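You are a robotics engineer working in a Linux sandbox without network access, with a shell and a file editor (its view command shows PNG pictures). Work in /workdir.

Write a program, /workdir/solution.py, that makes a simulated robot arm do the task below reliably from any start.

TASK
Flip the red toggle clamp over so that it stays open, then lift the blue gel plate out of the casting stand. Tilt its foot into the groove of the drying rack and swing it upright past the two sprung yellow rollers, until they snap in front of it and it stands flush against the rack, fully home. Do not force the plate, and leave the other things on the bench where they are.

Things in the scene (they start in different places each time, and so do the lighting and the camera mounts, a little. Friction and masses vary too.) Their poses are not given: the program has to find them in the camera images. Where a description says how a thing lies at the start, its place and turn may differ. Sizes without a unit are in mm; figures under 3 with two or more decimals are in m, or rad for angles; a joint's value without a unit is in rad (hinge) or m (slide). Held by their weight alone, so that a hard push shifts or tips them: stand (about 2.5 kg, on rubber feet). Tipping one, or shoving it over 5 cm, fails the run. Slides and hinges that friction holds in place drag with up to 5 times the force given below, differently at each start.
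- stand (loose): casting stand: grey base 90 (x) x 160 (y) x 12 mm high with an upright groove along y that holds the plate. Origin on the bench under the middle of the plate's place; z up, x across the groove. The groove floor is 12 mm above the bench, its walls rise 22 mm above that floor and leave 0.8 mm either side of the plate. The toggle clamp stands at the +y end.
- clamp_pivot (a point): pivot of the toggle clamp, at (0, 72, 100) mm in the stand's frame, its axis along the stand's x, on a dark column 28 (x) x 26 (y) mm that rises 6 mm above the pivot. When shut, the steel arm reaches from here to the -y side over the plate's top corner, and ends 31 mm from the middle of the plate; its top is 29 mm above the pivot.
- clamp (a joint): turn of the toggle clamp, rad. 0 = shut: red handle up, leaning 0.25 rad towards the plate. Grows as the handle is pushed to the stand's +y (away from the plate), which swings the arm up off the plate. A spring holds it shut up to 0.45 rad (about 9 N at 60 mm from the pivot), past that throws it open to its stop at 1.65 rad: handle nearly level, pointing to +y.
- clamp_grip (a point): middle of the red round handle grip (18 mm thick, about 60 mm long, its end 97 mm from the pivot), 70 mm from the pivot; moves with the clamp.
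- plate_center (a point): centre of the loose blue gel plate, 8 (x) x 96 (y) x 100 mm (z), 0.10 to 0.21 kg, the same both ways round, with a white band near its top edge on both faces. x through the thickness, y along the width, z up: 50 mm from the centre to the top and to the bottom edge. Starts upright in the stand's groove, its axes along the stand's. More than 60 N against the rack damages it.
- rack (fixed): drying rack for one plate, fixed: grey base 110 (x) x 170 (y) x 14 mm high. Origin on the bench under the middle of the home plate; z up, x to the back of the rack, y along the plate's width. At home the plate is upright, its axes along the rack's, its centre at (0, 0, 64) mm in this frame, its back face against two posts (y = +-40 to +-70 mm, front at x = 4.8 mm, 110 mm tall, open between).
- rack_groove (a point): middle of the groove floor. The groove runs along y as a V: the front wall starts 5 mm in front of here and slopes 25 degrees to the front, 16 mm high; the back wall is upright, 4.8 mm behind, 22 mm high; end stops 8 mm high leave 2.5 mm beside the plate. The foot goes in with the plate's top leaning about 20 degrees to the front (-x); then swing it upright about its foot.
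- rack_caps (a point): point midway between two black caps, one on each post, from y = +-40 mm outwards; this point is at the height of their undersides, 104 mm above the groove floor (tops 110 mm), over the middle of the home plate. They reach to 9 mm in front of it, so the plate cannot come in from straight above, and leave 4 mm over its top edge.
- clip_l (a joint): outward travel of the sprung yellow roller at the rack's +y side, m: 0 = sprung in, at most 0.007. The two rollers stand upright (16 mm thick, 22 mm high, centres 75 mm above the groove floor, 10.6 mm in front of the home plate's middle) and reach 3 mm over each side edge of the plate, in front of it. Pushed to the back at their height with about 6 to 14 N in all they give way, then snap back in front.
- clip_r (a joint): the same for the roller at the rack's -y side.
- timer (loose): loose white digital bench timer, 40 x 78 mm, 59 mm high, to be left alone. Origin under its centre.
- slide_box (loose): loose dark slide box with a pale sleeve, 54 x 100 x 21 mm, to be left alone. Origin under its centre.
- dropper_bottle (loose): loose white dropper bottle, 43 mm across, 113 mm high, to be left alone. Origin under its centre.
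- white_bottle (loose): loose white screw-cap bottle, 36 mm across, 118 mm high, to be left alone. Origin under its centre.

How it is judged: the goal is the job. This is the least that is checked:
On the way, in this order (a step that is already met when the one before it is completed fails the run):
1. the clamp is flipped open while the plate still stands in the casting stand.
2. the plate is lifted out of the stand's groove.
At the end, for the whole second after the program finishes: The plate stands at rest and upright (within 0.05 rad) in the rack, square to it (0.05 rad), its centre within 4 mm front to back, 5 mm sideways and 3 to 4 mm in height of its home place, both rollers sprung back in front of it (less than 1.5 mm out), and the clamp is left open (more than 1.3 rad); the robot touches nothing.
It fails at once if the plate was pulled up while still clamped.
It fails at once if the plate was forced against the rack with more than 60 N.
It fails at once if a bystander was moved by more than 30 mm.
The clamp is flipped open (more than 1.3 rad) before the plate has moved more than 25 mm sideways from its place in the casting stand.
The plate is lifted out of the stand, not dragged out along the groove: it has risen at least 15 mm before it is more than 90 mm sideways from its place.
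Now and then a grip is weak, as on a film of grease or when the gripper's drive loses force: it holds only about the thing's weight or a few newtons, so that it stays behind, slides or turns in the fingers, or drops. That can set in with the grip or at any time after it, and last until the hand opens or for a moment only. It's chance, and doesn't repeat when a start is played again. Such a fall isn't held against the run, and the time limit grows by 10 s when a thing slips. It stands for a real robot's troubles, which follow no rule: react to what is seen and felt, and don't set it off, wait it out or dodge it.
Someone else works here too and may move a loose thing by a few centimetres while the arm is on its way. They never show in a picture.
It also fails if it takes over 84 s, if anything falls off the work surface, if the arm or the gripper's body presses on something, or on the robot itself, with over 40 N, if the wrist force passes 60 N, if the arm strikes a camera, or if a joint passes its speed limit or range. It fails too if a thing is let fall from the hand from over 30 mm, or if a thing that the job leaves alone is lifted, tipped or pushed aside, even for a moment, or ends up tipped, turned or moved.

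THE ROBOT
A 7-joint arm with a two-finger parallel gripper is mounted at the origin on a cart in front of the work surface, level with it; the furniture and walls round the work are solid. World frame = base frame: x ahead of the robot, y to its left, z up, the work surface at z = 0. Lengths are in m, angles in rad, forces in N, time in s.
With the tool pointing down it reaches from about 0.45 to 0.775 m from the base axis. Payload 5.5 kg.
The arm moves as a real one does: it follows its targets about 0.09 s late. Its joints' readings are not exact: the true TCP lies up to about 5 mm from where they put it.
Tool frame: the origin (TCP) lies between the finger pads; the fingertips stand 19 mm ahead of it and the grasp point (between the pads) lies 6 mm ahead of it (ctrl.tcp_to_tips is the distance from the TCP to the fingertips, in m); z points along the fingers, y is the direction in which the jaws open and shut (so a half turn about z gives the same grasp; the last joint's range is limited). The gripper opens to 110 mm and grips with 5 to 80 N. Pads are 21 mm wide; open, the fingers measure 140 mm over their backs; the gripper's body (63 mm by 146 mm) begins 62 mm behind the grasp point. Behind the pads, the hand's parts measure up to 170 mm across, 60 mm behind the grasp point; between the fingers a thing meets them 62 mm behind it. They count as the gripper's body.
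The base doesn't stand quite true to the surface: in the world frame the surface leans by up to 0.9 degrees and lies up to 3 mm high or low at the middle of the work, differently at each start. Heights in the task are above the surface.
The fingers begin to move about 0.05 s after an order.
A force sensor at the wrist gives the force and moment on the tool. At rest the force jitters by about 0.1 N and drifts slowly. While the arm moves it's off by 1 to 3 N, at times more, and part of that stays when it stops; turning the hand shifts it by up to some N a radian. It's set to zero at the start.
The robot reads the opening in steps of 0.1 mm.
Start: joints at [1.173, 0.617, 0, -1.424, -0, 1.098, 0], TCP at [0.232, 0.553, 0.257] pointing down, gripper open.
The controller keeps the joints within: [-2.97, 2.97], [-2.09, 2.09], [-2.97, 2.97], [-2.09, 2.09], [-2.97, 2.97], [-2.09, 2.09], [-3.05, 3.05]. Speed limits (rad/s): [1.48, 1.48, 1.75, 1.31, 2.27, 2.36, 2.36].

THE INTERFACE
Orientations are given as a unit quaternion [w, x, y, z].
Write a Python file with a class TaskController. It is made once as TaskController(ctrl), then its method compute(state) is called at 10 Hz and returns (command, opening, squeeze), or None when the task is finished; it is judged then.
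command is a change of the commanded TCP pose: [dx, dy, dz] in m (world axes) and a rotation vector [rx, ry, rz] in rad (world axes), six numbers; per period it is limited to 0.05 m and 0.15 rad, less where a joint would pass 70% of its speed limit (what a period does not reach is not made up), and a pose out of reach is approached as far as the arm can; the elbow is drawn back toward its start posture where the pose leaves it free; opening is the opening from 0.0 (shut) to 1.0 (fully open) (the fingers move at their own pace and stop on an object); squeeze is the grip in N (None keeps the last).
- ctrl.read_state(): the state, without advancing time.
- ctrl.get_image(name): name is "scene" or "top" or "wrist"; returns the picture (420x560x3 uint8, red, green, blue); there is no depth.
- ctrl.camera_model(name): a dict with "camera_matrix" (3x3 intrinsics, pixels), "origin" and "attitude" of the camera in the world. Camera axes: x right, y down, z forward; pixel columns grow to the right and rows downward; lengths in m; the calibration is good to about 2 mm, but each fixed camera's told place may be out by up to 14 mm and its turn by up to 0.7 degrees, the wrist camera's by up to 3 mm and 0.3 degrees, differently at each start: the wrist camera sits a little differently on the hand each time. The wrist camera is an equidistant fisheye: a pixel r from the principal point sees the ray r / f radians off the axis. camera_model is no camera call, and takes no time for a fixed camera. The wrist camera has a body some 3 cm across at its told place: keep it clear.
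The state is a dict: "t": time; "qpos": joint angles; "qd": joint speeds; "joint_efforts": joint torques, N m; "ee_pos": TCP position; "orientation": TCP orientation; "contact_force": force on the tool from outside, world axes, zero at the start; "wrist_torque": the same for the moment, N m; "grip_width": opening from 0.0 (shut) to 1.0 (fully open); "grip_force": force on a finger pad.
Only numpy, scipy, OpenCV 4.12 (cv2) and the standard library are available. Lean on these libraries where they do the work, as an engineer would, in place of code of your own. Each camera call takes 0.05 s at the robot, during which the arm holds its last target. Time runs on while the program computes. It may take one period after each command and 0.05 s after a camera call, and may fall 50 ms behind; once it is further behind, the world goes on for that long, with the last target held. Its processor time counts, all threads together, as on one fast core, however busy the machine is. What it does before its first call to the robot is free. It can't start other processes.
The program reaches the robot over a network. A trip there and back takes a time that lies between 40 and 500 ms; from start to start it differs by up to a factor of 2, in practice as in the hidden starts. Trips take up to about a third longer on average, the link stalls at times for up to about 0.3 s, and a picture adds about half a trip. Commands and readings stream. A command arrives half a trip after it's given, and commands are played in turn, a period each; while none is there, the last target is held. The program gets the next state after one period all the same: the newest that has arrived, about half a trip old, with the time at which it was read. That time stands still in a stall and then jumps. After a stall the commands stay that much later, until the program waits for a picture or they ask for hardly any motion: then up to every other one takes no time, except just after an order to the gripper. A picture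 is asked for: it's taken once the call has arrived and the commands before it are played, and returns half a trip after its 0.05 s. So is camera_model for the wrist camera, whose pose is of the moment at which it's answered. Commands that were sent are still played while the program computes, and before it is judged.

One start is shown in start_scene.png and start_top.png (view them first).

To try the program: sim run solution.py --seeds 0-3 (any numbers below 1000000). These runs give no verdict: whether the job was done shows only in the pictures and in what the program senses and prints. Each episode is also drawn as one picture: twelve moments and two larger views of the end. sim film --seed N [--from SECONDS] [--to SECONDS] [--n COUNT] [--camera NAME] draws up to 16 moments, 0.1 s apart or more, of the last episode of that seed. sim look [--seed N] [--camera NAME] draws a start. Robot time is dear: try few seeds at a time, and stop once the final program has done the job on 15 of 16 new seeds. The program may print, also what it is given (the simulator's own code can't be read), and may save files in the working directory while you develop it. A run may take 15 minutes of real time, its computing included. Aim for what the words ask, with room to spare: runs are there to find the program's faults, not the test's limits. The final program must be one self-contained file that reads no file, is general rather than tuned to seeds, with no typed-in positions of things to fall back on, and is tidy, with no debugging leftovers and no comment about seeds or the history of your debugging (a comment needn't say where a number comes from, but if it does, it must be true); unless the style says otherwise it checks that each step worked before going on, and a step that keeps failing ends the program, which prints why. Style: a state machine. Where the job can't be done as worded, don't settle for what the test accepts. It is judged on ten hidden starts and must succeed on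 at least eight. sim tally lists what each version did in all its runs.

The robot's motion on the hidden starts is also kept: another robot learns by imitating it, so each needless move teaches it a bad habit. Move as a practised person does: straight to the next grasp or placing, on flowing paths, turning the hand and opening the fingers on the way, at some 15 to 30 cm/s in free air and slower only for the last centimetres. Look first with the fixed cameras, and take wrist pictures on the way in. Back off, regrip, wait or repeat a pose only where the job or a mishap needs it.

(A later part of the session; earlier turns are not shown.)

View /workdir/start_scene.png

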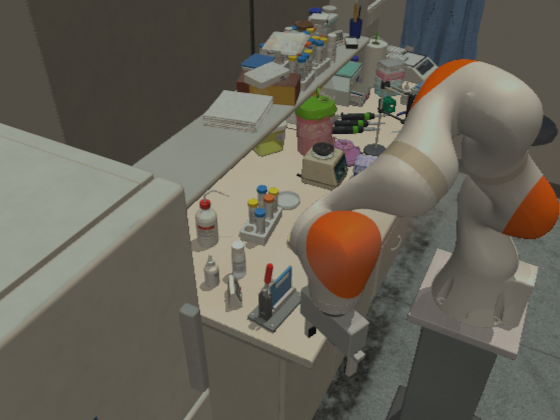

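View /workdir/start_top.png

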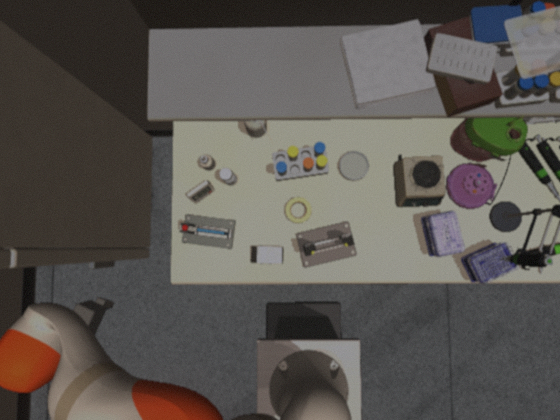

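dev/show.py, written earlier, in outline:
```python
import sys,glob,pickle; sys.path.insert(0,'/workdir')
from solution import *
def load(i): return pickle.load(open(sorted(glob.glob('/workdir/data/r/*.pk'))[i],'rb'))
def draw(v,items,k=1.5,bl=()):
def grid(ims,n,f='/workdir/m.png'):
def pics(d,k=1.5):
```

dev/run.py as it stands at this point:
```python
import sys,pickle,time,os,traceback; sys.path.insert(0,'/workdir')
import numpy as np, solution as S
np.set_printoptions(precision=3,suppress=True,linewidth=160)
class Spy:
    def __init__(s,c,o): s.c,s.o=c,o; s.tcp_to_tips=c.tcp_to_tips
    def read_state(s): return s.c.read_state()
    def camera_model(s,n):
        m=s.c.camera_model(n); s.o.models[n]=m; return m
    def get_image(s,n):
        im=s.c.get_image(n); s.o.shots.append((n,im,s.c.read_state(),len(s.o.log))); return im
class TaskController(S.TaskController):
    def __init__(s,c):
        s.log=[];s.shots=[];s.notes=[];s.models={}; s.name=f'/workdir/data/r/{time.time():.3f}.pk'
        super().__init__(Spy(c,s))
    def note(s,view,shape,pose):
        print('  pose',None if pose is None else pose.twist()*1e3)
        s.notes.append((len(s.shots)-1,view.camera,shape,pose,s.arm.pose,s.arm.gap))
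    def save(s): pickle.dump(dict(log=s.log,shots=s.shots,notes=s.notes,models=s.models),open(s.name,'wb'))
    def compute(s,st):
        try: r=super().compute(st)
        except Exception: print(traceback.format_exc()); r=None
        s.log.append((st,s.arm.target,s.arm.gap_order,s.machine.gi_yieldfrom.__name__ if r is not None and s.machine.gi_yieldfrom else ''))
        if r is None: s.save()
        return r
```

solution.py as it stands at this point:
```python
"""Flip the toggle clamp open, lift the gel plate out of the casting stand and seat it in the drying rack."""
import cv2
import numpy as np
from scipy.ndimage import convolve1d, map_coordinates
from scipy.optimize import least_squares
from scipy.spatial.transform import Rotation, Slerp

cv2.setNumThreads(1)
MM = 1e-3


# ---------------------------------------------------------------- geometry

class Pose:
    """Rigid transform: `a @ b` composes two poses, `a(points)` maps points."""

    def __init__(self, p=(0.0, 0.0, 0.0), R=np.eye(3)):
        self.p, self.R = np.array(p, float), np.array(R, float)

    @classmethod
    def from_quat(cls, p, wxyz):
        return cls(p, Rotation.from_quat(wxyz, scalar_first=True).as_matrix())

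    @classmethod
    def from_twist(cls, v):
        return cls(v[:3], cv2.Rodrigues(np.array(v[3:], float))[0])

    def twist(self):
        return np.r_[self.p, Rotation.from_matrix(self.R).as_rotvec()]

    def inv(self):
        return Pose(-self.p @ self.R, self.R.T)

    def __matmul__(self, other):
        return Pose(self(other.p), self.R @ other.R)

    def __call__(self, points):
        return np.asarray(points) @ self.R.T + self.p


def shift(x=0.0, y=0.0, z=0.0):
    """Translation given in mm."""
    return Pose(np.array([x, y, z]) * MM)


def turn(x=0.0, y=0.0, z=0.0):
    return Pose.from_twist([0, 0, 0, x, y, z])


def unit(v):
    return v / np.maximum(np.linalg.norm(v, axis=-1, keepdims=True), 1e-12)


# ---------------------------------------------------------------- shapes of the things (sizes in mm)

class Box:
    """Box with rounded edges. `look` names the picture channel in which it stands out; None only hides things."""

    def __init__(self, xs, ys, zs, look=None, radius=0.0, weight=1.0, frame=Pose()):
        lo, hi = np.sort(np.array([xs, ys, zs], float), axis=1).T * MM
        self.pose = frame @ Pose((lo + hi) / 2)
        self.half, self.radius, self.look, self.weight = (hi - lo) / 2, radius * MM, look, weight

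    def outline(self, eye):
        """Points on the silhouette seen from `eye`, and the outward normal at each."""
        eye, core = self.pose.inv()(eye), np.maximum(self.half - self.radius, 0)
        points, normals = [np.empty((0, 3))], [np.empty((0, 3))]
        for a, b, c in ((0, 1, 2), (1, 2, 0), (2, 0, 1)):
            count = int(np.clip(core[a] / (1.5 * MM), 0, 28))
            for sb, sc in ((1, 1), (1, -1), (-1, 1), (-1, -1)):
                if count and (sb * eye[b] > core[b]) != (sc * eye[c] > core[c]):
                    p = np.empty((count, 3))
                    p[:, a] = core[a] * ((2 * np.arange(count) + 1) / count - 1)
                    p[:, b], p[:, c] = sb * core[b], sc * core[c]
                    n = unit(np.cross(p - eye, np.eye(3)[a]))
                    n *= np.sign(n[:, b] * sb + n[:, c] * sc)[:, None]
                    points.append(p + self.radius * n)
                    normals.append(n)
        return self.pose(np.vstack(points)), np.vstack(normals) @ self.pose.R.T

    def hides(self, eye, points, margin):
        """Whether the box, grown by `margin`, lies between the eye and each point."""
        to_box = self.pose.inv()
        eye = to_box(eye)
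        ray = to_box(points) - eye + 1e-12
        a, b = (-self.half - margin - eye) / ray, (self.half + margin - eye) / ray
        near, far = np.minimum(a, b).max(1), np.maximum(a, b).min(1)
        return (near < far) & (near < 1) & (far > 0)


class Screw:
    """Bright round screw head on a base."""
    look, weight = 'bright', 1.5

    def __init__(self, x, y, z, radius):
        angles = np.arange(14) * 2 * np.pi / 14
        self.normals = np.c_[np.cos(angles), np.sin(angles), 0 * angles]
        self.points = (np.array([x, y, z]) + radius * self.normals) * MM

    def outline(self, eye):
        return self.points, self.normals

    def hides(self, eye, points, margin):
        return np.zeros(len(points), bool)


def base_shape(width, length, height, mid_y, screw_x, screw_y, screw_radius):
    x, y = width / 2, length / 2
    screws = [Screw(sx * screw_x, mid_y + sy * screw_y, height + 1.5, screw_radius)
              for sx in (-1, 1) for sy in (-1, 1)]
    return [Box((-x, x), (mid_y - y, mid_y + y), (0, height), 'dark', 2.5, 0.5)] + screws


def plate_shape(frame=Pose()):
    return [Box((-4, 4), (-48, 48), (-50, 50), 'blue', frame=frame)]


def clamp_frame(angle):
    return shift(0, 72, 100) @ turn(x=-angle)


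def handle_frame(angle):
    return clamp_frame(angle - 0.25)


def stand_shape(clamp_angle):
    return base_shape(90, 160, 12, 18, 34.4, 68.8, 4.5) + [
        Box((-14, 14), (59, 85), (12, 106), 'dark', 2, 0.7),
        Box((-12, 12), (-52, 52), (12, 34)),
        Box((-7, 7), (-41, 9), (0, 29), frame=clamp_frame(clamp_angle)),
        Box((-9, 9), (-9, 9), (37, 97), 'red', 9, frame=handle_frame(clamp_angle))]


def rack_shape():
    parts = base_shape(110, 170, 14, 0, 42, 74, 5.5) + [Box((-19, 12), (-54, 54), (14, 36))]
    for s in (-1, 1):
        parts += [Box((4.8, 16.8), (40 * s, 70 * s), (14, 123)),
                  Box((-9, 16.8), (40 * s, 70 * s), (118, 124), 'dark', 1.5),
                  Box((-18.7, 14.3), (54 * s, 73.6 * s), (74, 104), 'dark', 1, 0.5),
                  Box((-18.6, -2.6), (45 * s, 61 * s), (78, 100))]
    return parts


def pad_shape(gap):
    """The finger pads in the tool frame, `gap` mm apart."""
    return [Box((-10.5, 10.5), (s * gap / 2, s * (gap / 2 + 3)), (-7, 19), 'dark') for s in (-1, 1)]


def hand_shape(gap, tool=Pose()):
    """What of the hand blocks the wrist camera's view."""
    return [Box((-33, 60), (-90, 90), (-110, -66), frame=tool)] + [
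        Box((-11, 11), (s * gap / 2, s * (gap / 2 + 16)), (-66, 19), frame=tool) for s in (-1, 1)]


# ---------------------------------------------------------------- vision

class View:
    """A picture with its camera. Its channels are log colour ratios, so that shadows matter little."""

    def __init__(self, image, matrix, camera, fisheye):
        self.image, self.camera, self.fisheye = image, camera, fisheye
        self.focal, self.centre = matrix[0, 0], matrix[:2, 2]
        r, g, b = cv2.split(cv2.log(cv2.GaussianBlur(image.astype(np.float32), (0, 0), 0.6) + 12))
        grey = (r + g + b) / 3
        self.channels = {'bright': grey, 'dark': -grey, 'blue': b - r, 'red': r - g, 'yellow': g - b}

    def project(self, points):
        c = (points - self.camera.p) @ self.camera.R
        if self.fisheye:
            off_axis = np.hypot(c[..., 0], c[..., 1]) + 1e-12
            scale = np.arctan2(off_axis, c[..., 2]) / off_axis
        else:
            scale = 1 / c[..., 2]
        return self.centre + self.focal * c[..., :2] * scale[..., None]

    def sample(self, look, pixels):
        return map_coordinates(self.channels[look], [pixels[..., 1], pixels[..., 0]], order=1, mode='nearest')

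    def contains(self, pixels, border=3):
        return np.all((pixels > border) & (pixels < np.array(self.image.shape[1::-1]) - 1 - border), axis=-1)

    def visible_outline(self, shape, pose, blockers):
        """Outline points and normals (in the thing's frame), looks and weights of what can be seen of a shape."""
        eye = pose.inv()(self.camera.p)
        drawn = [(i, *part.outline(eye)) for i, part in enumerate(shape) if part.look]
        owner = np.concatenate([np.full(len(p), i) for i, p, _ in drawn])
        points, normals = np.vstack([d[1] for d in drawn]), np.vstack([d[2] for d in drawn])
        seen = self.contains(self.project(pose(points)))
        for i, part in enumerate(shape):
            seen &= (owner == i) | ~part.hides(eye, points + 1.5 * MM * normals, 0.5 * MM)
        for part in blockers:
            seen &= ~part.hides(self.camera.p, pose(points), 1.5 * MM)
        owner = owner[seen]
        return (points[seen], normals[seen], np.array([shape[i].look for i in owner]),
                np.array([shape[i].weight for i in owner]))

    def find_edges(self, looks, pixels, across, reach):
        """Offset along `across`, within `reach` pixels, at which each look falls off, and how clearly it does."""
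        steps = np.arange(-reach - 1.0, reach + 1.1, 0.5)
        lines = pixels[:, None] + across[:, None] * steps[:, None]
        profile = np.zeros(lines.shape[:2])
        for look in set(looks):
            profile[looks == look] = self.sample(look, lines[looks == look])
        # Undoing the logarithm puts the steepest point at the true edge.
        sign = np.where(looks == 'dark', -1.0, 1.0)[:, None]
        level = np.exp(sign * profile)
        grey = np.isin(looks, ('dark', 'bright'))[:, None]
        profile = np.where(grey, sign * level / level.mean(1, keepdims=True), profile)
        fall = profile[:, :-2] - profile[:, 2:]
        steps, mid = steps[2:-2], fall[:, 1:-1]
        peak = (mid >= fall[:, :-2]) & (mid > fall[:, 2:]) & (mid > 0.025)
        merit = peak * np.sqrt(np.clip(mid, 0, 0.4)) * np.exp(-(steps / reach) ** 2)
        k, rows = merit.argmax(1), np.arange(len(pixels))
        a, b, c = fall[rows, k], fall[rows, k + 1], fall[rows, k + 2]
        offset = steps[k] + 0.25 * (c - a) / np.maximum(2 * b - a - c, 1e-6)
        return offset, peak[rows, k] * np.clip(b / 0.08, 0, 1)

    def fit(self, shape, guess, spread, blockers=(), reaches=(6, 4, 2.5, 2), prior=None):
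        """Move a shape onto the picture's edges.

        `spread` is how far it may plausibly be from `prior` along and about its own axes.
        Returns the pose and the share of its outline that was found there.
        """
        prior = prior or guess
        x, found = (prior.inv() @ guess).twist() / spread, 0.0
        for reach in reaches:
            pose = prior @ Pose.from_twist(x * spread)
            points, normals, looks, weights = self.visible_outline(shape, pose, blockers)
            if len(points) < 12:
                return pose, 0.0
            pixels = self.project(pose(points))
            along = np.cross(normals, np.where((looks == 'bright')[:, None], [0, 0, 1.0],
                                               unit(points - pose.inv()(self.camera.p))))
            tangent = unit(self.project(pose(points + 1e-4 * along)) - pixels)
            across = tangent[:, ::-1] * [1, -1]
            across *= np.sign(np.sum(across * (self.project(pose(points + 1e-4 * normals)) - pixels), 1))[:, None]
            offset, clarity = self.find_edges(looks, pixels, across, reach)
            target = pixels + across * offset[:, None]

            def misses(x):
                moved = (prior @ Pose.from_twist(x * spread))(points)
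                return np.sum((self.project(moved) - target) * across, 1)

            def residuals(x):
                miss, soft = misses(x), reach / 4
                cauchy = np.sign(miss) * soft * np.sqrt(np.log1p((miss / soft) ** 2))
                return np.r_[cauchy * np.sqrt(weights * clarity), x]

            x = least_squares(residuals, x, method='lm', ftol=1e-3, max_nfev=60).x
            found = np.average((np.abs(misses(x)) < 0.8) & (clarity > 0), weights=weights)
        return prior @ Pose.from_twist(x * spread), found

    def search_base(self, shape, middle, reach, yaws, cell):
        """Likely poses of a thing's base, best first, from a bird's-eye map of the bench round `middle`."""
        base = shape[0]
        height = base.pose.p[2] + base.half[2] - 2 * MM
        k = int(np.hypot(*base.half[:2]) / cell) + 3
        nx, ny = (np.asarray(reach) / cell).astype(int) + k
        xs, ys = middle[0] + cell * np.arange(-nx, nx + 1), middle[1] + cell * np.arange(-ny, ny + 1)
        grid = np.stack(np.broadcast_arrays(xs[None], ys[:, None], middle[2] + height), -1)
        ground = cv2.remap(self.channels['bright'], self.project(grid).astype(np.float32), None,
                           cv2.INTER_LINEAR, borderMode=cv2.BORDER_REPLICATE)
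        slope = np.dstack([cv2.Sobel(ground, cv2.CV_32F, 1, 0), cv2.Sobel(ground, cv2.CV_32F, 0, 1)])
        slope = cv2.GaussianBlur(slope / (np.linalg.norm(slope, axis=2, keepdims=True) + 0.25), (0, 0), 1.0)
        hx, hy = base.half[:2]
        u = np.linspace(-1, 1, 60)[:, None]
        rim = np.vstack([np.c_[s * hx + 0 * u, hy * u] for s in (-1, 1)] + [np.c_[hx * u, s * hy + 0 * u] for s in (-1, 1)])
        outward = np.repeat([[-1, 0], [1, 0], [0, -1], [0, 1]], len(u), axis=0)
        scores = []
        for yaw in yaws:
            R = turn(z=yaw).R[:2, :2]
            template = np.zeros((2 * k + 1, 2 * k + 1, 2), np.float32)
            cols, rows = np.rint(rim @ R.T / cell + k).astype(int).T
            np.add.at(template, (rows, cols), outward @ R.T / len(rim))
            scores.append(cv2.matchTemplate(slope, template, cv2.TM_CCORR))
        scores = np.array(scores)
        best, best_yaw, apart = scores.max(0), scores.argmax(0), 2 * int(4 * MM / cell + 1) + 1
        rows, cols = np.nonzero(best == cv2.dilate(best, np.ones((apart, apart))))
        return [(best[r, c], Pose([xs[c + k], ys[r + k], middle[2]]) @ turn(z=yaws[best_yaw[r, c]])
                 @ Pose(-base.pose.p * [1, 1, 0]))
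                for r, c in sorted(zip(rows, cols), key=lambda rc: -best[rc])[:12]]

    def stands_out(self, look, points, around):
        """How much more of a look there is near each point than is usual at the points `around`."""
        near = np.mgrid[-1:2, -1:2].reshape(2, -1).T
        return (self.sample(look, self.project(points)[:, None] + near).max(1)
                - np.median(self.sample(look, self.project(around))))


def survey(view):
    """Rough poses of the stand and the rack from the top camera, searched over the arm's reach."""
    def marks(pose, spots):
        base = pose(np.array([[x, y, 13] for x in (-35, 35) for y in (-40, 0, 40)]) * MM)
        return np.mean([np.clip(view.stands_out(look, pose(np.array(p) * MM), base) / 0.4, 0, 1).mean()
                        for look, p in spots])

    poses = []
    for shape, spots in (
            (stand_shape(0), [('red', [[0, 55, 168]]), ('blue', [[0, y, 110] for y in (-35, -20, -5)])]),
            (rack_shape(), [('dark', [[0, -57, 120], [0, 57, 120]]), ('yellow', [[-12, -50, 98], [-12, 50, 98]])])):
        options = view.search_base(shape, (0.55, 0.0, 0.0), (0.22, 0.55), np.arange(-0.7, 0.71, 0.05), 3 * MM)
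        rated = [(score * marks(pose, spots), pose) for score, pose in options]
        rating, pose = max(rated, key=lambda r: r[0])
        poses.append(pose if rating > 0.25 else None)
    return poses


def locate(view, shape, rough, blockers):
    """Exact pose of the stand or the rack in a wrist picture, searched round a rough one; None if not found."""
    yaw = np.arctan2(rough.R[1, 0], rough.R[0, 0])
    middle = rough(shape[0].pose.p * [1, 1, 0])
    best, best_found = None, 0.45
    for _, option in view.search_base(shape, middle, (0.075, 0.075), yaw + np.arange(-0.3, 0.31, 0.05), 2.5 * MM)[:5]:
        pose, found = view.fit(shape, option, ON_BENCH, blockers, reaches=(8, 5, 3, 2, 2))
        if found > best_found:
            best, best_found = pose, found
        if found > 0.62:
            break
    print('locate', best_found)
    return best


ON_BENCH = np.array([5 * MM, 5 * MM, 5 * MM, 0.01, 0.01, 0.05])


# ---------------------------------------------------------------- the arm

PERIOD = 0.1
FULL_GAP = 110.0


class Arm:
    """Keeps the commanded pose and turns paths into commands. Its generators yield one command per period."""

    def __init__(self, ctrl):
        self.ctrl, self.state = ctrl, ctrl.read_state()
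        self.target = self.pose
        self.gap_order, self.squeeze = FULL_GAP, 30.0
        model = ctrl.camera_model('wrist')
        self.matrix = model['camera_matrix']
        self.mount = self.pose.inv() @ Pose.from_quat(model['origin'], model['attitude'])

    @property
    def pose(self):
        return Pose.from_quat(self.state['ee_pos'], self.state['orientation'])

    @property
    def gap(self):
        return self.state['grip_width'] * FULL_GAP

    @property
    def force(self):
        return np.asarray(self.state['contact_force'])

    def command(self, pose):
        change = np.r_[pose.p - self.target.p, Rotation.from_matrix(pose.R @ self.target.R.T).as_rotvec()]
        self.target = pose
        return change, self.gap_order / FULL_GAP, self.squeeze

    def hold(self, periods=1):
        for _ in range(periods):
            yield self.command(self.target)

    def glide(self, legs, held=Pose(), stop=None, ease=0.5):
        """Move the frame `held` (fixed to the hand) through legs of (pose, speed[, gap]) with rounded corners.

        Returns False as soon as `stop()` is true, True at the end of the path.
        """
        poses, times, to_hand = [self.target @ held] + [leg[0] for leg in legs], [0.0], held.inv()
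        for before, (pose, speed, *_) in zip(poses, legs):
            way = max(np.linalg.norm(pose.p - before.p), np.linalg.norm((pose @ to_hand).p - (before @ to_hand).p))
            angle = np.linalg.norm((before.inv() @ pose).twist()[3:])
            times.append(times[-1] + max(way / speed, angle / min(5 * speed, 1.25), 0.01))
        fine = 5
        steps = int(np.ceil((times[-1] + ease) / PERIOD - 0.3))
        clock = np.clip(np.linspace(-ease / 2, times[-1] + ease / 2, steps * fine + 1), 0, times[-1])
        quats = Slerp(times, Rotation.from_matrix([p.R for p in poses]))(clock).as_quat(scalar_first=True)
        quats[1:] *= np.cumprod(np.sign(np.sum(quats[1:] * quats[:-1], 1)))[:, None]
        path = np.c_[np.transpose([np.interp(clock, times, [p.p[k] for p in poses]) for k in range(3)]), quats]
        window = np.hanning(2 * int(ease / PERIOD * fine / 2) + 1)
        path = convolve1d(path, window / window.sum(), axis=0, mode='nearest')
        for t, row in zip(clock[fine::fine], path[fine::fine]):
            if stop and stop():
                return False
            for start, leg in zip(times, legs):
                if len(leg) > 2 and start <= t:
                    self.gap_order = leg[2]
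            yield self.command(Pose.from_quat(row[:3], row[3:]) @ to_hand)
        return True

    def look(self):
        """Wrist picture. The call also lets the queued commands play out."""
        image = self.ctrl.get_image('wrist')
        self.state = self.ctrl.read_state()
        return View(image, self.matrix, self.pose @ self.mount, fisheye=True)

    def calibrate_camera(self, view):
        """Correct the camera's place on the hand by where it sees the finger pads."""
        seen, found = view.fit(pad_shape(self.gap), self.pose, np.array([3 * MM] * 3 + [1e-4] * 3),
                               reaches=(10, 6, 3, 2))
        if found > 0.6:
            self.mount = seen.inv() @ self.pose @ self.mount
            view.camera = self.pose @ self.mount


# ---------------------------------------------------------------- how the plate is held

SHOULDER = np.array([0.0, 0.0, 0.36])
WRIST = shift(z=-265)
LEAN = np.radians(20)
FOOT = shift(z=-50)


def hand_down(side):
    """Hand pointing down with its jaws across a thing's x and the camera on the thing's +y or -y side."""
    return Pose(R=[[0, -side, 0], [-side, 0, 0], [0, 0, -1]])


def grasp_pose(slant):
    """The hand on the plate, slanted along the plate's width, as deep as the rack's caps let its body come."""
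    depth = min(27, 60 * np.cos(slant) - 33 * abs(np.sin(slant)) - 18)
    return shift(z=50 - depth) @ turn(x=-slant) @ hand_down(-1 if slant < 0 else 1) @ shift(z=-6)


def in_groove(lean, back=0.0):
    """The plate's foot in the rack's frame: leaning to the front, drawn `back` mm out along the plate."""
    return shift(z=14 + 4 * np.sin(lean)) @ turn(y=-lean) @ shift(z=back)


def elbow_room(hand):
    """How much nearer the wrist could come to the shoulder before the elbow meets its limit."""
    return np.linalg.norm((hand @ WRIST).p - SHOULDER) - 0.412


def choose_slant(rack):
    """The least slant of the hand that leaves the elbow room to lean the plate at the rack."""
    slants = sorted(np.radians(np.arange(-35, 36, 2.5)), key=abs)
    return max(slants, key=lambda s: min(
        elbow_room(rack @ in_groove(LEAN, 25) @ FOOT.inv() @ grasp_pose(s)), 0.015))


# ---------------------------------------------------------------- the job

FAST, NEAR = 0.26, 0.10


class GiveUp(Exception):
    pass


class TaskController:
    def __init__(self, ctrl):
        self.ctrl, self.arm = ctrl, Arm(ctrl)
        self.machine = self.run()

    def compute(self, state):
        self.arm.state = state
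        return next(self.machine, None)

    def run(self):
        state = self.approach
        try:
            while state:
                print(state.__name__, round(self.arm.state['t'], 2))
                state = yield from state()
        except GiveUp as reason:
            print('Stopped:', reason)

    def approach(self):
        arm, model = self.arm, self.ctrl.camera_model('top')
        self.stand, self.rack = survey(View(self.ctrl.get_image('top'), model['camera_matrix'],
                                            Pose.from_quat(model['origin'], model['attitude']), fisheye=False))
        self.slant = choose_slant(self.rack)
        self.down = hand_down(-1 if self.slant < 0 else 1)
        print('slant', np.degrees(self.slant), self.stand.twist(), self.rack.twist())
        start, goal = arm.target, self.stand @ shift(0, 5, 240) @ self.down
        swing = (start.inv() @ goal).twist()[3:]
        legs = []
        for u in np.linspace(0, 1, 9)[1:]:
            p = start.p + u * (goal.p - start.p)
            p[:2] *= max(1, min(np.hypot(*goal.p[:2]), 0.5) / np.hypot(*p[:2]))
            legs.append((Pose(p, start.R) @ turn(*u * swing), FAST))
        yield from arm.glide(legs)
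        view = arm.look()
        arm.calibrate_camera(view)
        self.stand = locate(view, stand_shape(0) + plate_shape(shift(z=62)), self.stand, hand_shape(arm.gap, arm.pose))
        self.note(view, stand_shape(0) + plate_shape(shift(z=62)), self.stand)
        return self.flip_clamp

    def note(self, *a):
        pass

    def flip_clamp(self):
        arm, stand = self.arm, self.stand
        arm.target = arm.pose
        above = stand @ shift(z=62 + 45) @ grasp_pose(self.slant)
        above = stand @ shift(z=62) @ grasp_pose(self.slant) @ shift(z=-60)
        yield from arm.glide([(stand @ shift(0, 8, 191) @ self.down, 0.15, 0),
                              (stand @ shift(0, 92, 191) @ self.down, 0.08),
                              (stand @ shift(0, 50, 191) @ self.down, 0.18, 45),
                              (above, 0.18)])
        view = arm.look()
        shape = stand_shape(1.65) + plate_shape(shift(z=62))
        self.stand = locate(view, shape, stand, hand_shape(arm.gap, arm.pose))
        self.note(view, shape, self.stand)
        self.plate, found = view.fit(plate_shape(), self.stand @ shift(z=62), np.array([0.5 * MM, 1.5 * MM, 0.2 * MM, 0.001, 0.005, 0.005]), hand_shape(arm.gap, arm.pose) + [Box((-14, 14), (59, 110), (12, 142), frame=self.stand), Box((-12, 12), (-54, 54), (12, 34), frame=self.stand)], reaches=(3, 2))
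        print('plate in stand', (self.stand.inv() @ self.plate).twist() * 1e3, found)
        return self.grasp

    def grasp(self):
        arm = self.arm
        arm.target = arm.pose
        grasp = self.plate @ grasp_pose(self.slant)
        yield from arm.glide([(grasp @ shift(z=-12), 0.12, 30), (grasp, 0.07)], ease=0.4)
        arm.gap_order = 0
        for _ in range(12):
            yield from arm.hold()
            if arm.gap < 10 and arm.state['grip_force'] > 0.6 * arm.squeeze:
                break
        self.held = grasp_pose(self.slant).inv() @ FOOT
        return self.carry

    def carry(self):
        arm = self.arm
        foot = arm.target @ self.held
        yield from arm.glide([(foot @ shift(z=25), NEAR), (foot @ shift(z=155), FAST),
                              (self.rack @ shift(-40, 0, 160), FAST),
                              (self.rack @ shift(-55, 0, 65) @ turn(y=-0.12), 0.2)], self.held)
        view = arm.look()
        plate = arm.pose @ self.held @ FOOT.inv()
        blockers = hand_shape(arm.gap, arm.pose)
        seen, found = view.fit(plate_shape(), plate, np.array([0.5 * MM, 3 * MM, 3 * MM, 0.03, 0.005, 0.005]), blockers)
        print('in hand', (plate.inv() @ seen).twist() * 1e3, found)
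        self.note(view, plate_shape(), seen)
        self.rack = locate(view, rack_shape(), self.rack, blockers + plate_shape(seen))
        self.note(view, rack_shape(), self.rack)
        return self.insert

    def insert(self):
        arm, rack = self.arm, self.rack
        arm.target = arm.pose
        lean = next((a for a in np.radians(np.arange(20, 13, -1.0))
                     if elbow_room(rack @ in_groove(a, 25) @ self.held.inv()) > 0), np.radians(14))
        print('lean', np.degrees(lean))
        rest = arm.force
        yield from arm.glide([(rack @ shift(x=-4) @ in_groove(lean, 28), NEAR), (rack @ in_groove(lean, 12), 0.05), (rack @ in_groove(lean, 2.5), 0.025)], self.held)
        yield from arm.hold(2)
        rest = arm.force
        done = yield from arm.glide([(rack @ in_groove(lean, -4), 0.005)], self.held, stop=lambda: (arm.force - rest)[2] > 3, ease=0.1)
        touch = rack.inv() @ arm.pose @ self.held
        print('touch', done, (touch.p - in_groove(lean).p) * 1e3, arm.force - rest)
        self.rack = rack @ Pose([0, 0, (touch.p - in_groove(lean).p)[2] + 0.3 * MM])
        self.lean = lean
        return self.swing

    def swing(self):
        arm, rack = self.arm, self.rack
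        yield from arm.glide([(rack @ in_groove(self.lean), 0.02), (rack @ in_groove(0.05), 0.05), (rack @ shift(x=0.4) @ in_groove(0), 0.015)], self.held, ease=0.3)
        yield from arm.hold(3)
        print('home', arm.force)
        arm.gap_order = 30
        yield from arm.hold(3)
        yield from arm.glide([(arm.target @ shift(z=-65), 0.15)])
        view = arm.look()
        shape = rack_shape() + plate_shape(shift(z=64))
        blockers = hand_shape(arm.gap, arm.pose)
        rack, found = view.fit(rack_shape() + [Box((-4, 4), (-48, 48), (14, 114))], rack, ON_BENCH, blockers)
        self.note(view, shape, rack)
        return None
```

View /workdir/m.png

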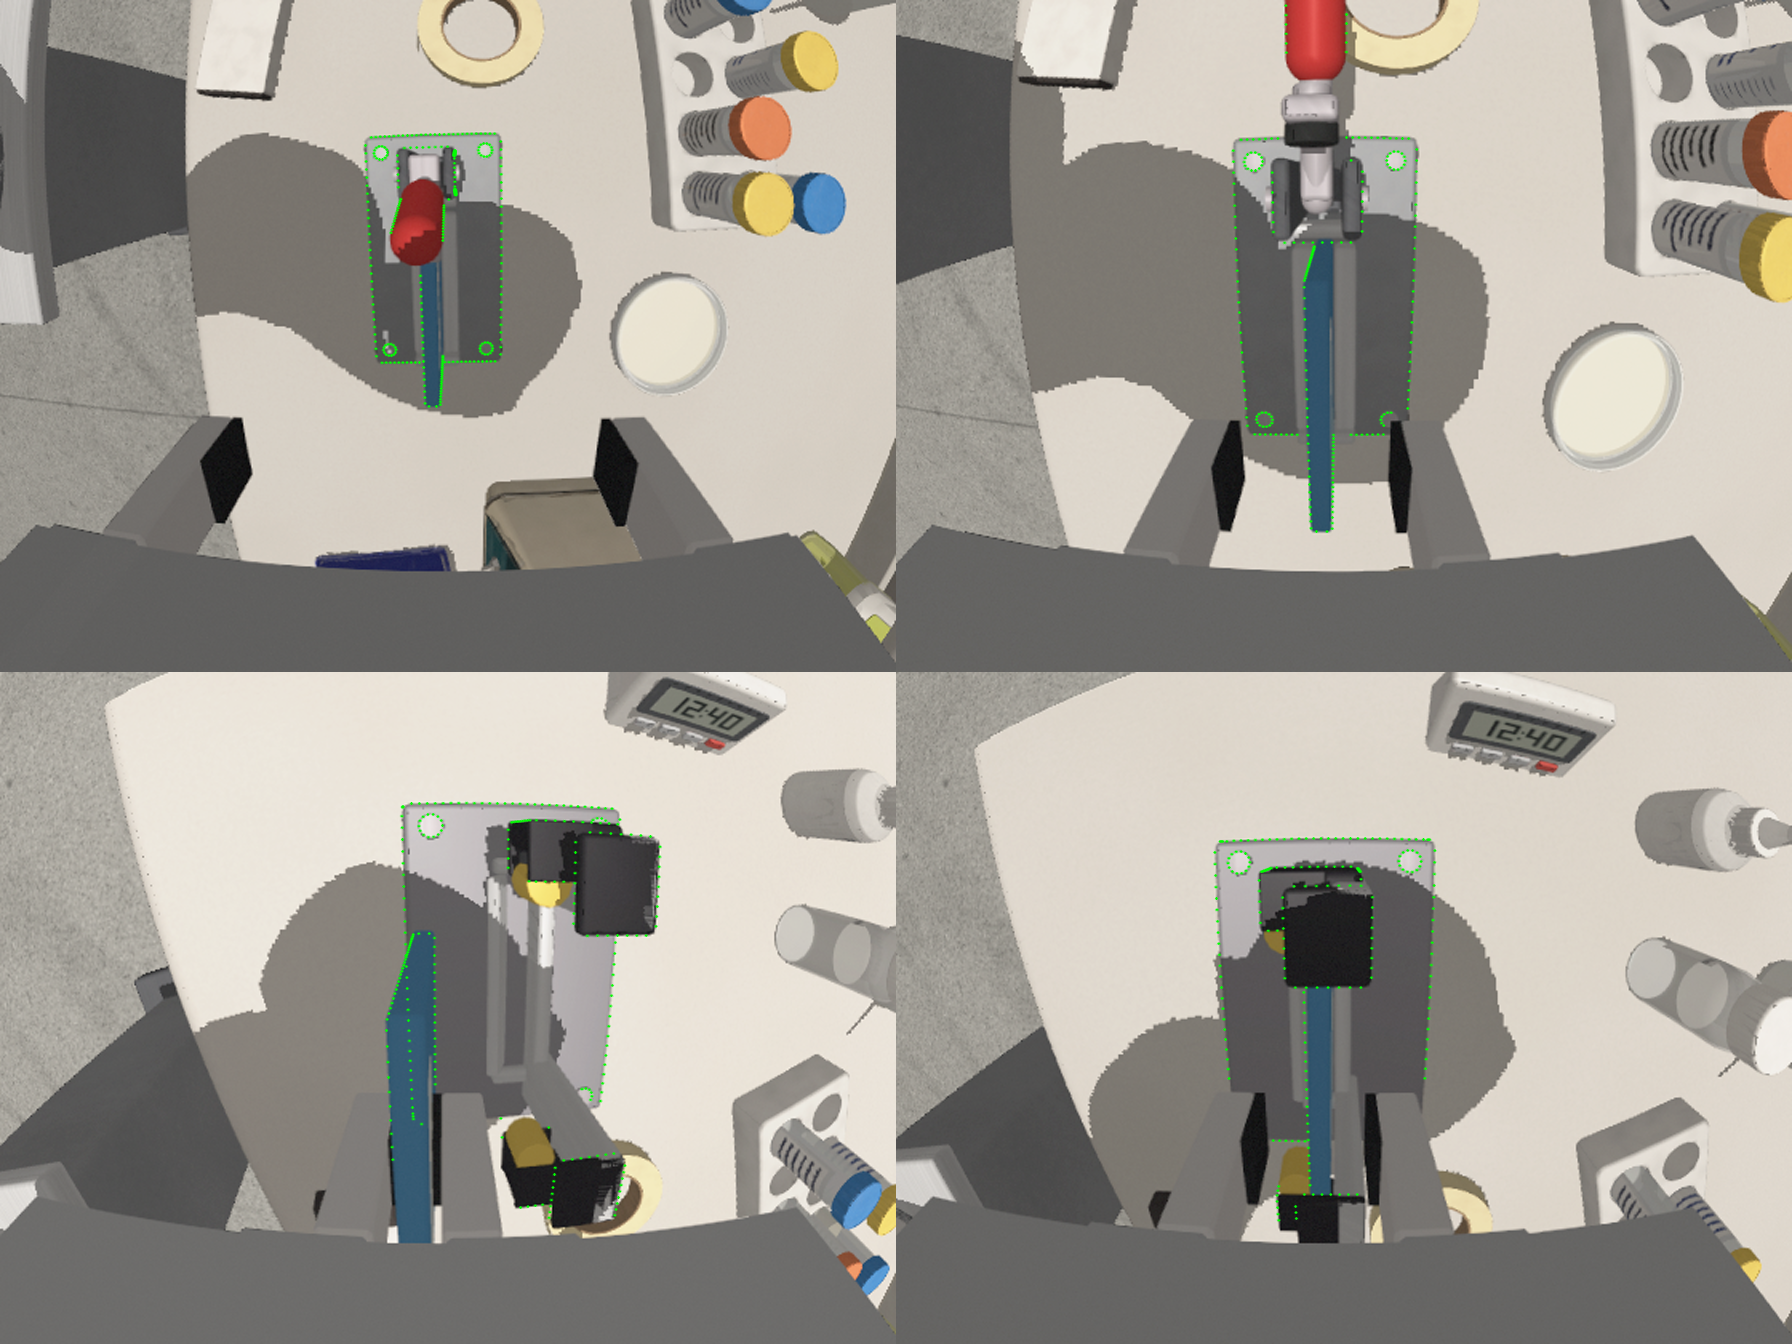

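```bash
cd /workdir; python3 - <<'E'
s=open('solution.py').read()
a=s.index("        yield from arm.hold(2)\n        rest = arm.force"); b=s.index("        yield from arm.hold(3)\n        print('home'")
s=s[:a]+'''        arm.squeeze = 7
        yield from arm.hold(2)
        rest = arm.force
        done = yield from arm.glide([(rack @ in_groove(lean, -5), 0.005)], self.held, stop=lambda: (arm.force - rest)[2] > 3, ease=0.1)
        touch = rack.inv() @ arm.pose @ self.held
        print('touch', done, (touch.p - in_groove(lean).p) * 1e3, arm.force - rest)
        self.rack = rack @ Pose([0, 0, (touch.p - in_groove(lean).p)[2]])
        self.held = (arm.target @ shift(z=0)).inv() @ self.rack @ in_groove(lean)
        self.rack = self.rack @ shift(z=0.6)
        self.lean = lean
        return self.swing

    def swing(self):
        arm, rack = self.arm, self.rack
        yield from arm.glide([(rack @ in_groove(self.lean), 0.02)], self.held, ease=0.1)
        arm.squeeze = 14
        yield from arm.glide([(rack @ in_groove(0.05), 0.05), (rack @ shift(x=0.4) @ in_groove(0), 0.015)], self.held, ease=0.3)
'''+s[b:]
s=s.replace("        self.note(view, plate_shape(), seen)\n","        self.note(view, plate_shape(), seen)\n        self.held = arm.pose.inv() @ seen @ FOOT\n")
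open('solution.py','w').write(s)
import sys; sys.path.insert(0,'dev')
from show import *
d=load(-1)
for n,im,st,i in d['shots']: print(n,st['t'],d['log'][i-1][0]['t'],(st['ee_pos']-d['log'][i-1][1].p)*1e4,np.abs(st['qd']).max())
E
sim run dev/run.py --seeds 9-11; python3 dev/show.py p -3 -2 -1
```

View /workdir/m.png

```text
top 0.3583 19.4 [-2697.1  3206.7  1024.3] 0.001032100175460779
wrist 4.5 4.1083 [-0.2  0.1 -0.1] 0.0058633170787589
wrist 7.3167 6.975 [-0.3  0.3  0.5] 0.007376575905619665
wrist 12.225 11.8333 [-0.3 -0.7 -0.8] 0.00503646390447897
wrist 19.6917 19.3 [0.9 0.4 0.4] 0.0028661567643273383
seed 9: ran (19.55 s, 0.61 s of it while the program computed)
  peaks (forces smoothed over 0.04 s; joint_speed as a share of its limit): {'wrist_N': 39.97, 'joint_speed': 0.38}
  printed:
    approach 0.06
    slant 0.0 [ 0.526 -0.033  0.     0.     0.     0.15 ] [0.535 0.291 0.    0.    0.    0.25 ]
    locate 0.8852147472443938
      pose [516.191 -36.241  -0.139  -6.688   5.277 190.318]
    flip_clamp 4.03
    locate 0.6885798567214496
      pose [515.802 -36.532  -0.652   6.407   7.862 189.839]
    plate in stand [-0.216  0.71  61.974  0.015  3.84  -3.219] 0.7547169811320755
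    grasp 6.83
    carry 8.18
    in hand [ -0.193  -1.726  -0.438 -21.01    2.02    0.11 ] 0.9655172413793104
      pose [ 476.134  274.173  114.137   -6.255 -119.676  248.691]
    locate 0.9
      pose [522.616 291.101  -0.582  -2.346   1.247 272.311]
    insert 11.41
    lean 20.0
    touch False [-0.016 -0.062  0.84 ] [-0.661 -1.696  4.818]
    swing 13.97
    home [-20.61  -33.95    2.604]
      pose [522.908 290.321   0.125  -0.472   5.749 274.365]
seed 10: ran (21.18 s, 0.62 s of it while the program computed)
  peaks (forces smoothed over 0.04 s; joint_speed as a share of its limit): {'wrist_N': 12.94, 'joint_speed': 0.7}
  printed:
    approach 0.08
    slant -32.5 [ 0.474  0.273  0.     0.     0.    -0.2  ] [ 0.442 -0.078  0.     0.     0.     0.2  ]
    locate 0.9270321361058602
      pose [ 475.827  270.904    2.205   -4.915    7.367 -195.628]
    flip_clamp 4.07
    locate 0.8823094004441153
      pose [ 476.257  270.879    4.065    3.801   -4.1   -192.351]
    plate in stand [-0.139  0.116 61.996 -0.031  2.67   0.087] 0.8194444444444444
    grasp 7.2
    carry 8.65
    in hand [ 0.175  1.527 -0.933 -6.743 -4.168 -4.652] 0.9868421052631579
      pose [ 382.15   -88.499  113.746    6.186 -124.306  194.823]
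    locate 0.8531073446327684
      pose [447.802 -82.651   2.252   3.288  -5.19  225.351]
    insert 12.15
    lean 20.0
    touch False [ 0.578  0.334 -1.324] [-3.356  0.725 11.897]
    swing 15.43
    home [-11.066  -4.52    2.893]
      pose [447.126 -83.138   1.947   9.801  -4.522 224.187]
seed 11: ran (19.42 s, 0.64 s of it while the program computed)
  peaks (forces smoothed over 0.04 s; joint_speed as a share of its limit): {'wrist_N': 23.58, 'joint_speed': 0.55}
  printed:
    approach 0.07
    slant 35.0 [ 0.443  0.289  0.     0.     0.    -0.3  ] [ 0.454 -0.042  0.     0.     0.    -0.2  ]
    locate 0.920409070698088
      pose [ 464.346  295.146   -5.142   -3.7    -13.464 -258.67 ]
    flip_clamp 2.84
    locate 0.8519607843137256
      pose [ 461.946  294.561   -4.296   -2.615   -1.259 -259.092]
    plate in stand [ 0.163  0.425 61.974  0.018  1.153 -0.338] 0.7
    grasp 6.08
    carry 7.55
    in hand [-0.079 -1.132 -0.24   5.105  1.387 -1.945] 0.9761904761904762
      pose [ 393.945  -30.988  114.439   -6.796 -118.558 -201.379]
    locate 0.8638888888888889
      pose [ 473.744  -36.052   -4.111   -3.73    -2.509 -199.154]
    insert 10.82
    lean 20.0
    touch False [ 0.021 -0.039 -0.048] [-1.928  1.101  6.888]
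    swing 13.77
    home [ 1.207 -6.117 16.829]
      pose [ 474.27   -37.463   -2.641   -2.829   -3.742 -198.96 ]
seed 9 drawn, picture: /workdir/pics/film_18_9.png
seed 10 drawn, picture: /workdir/pics/film_18_10.png
seed 11 drawn, picture: /workdir/pics/film_18_11.png
3 run
```

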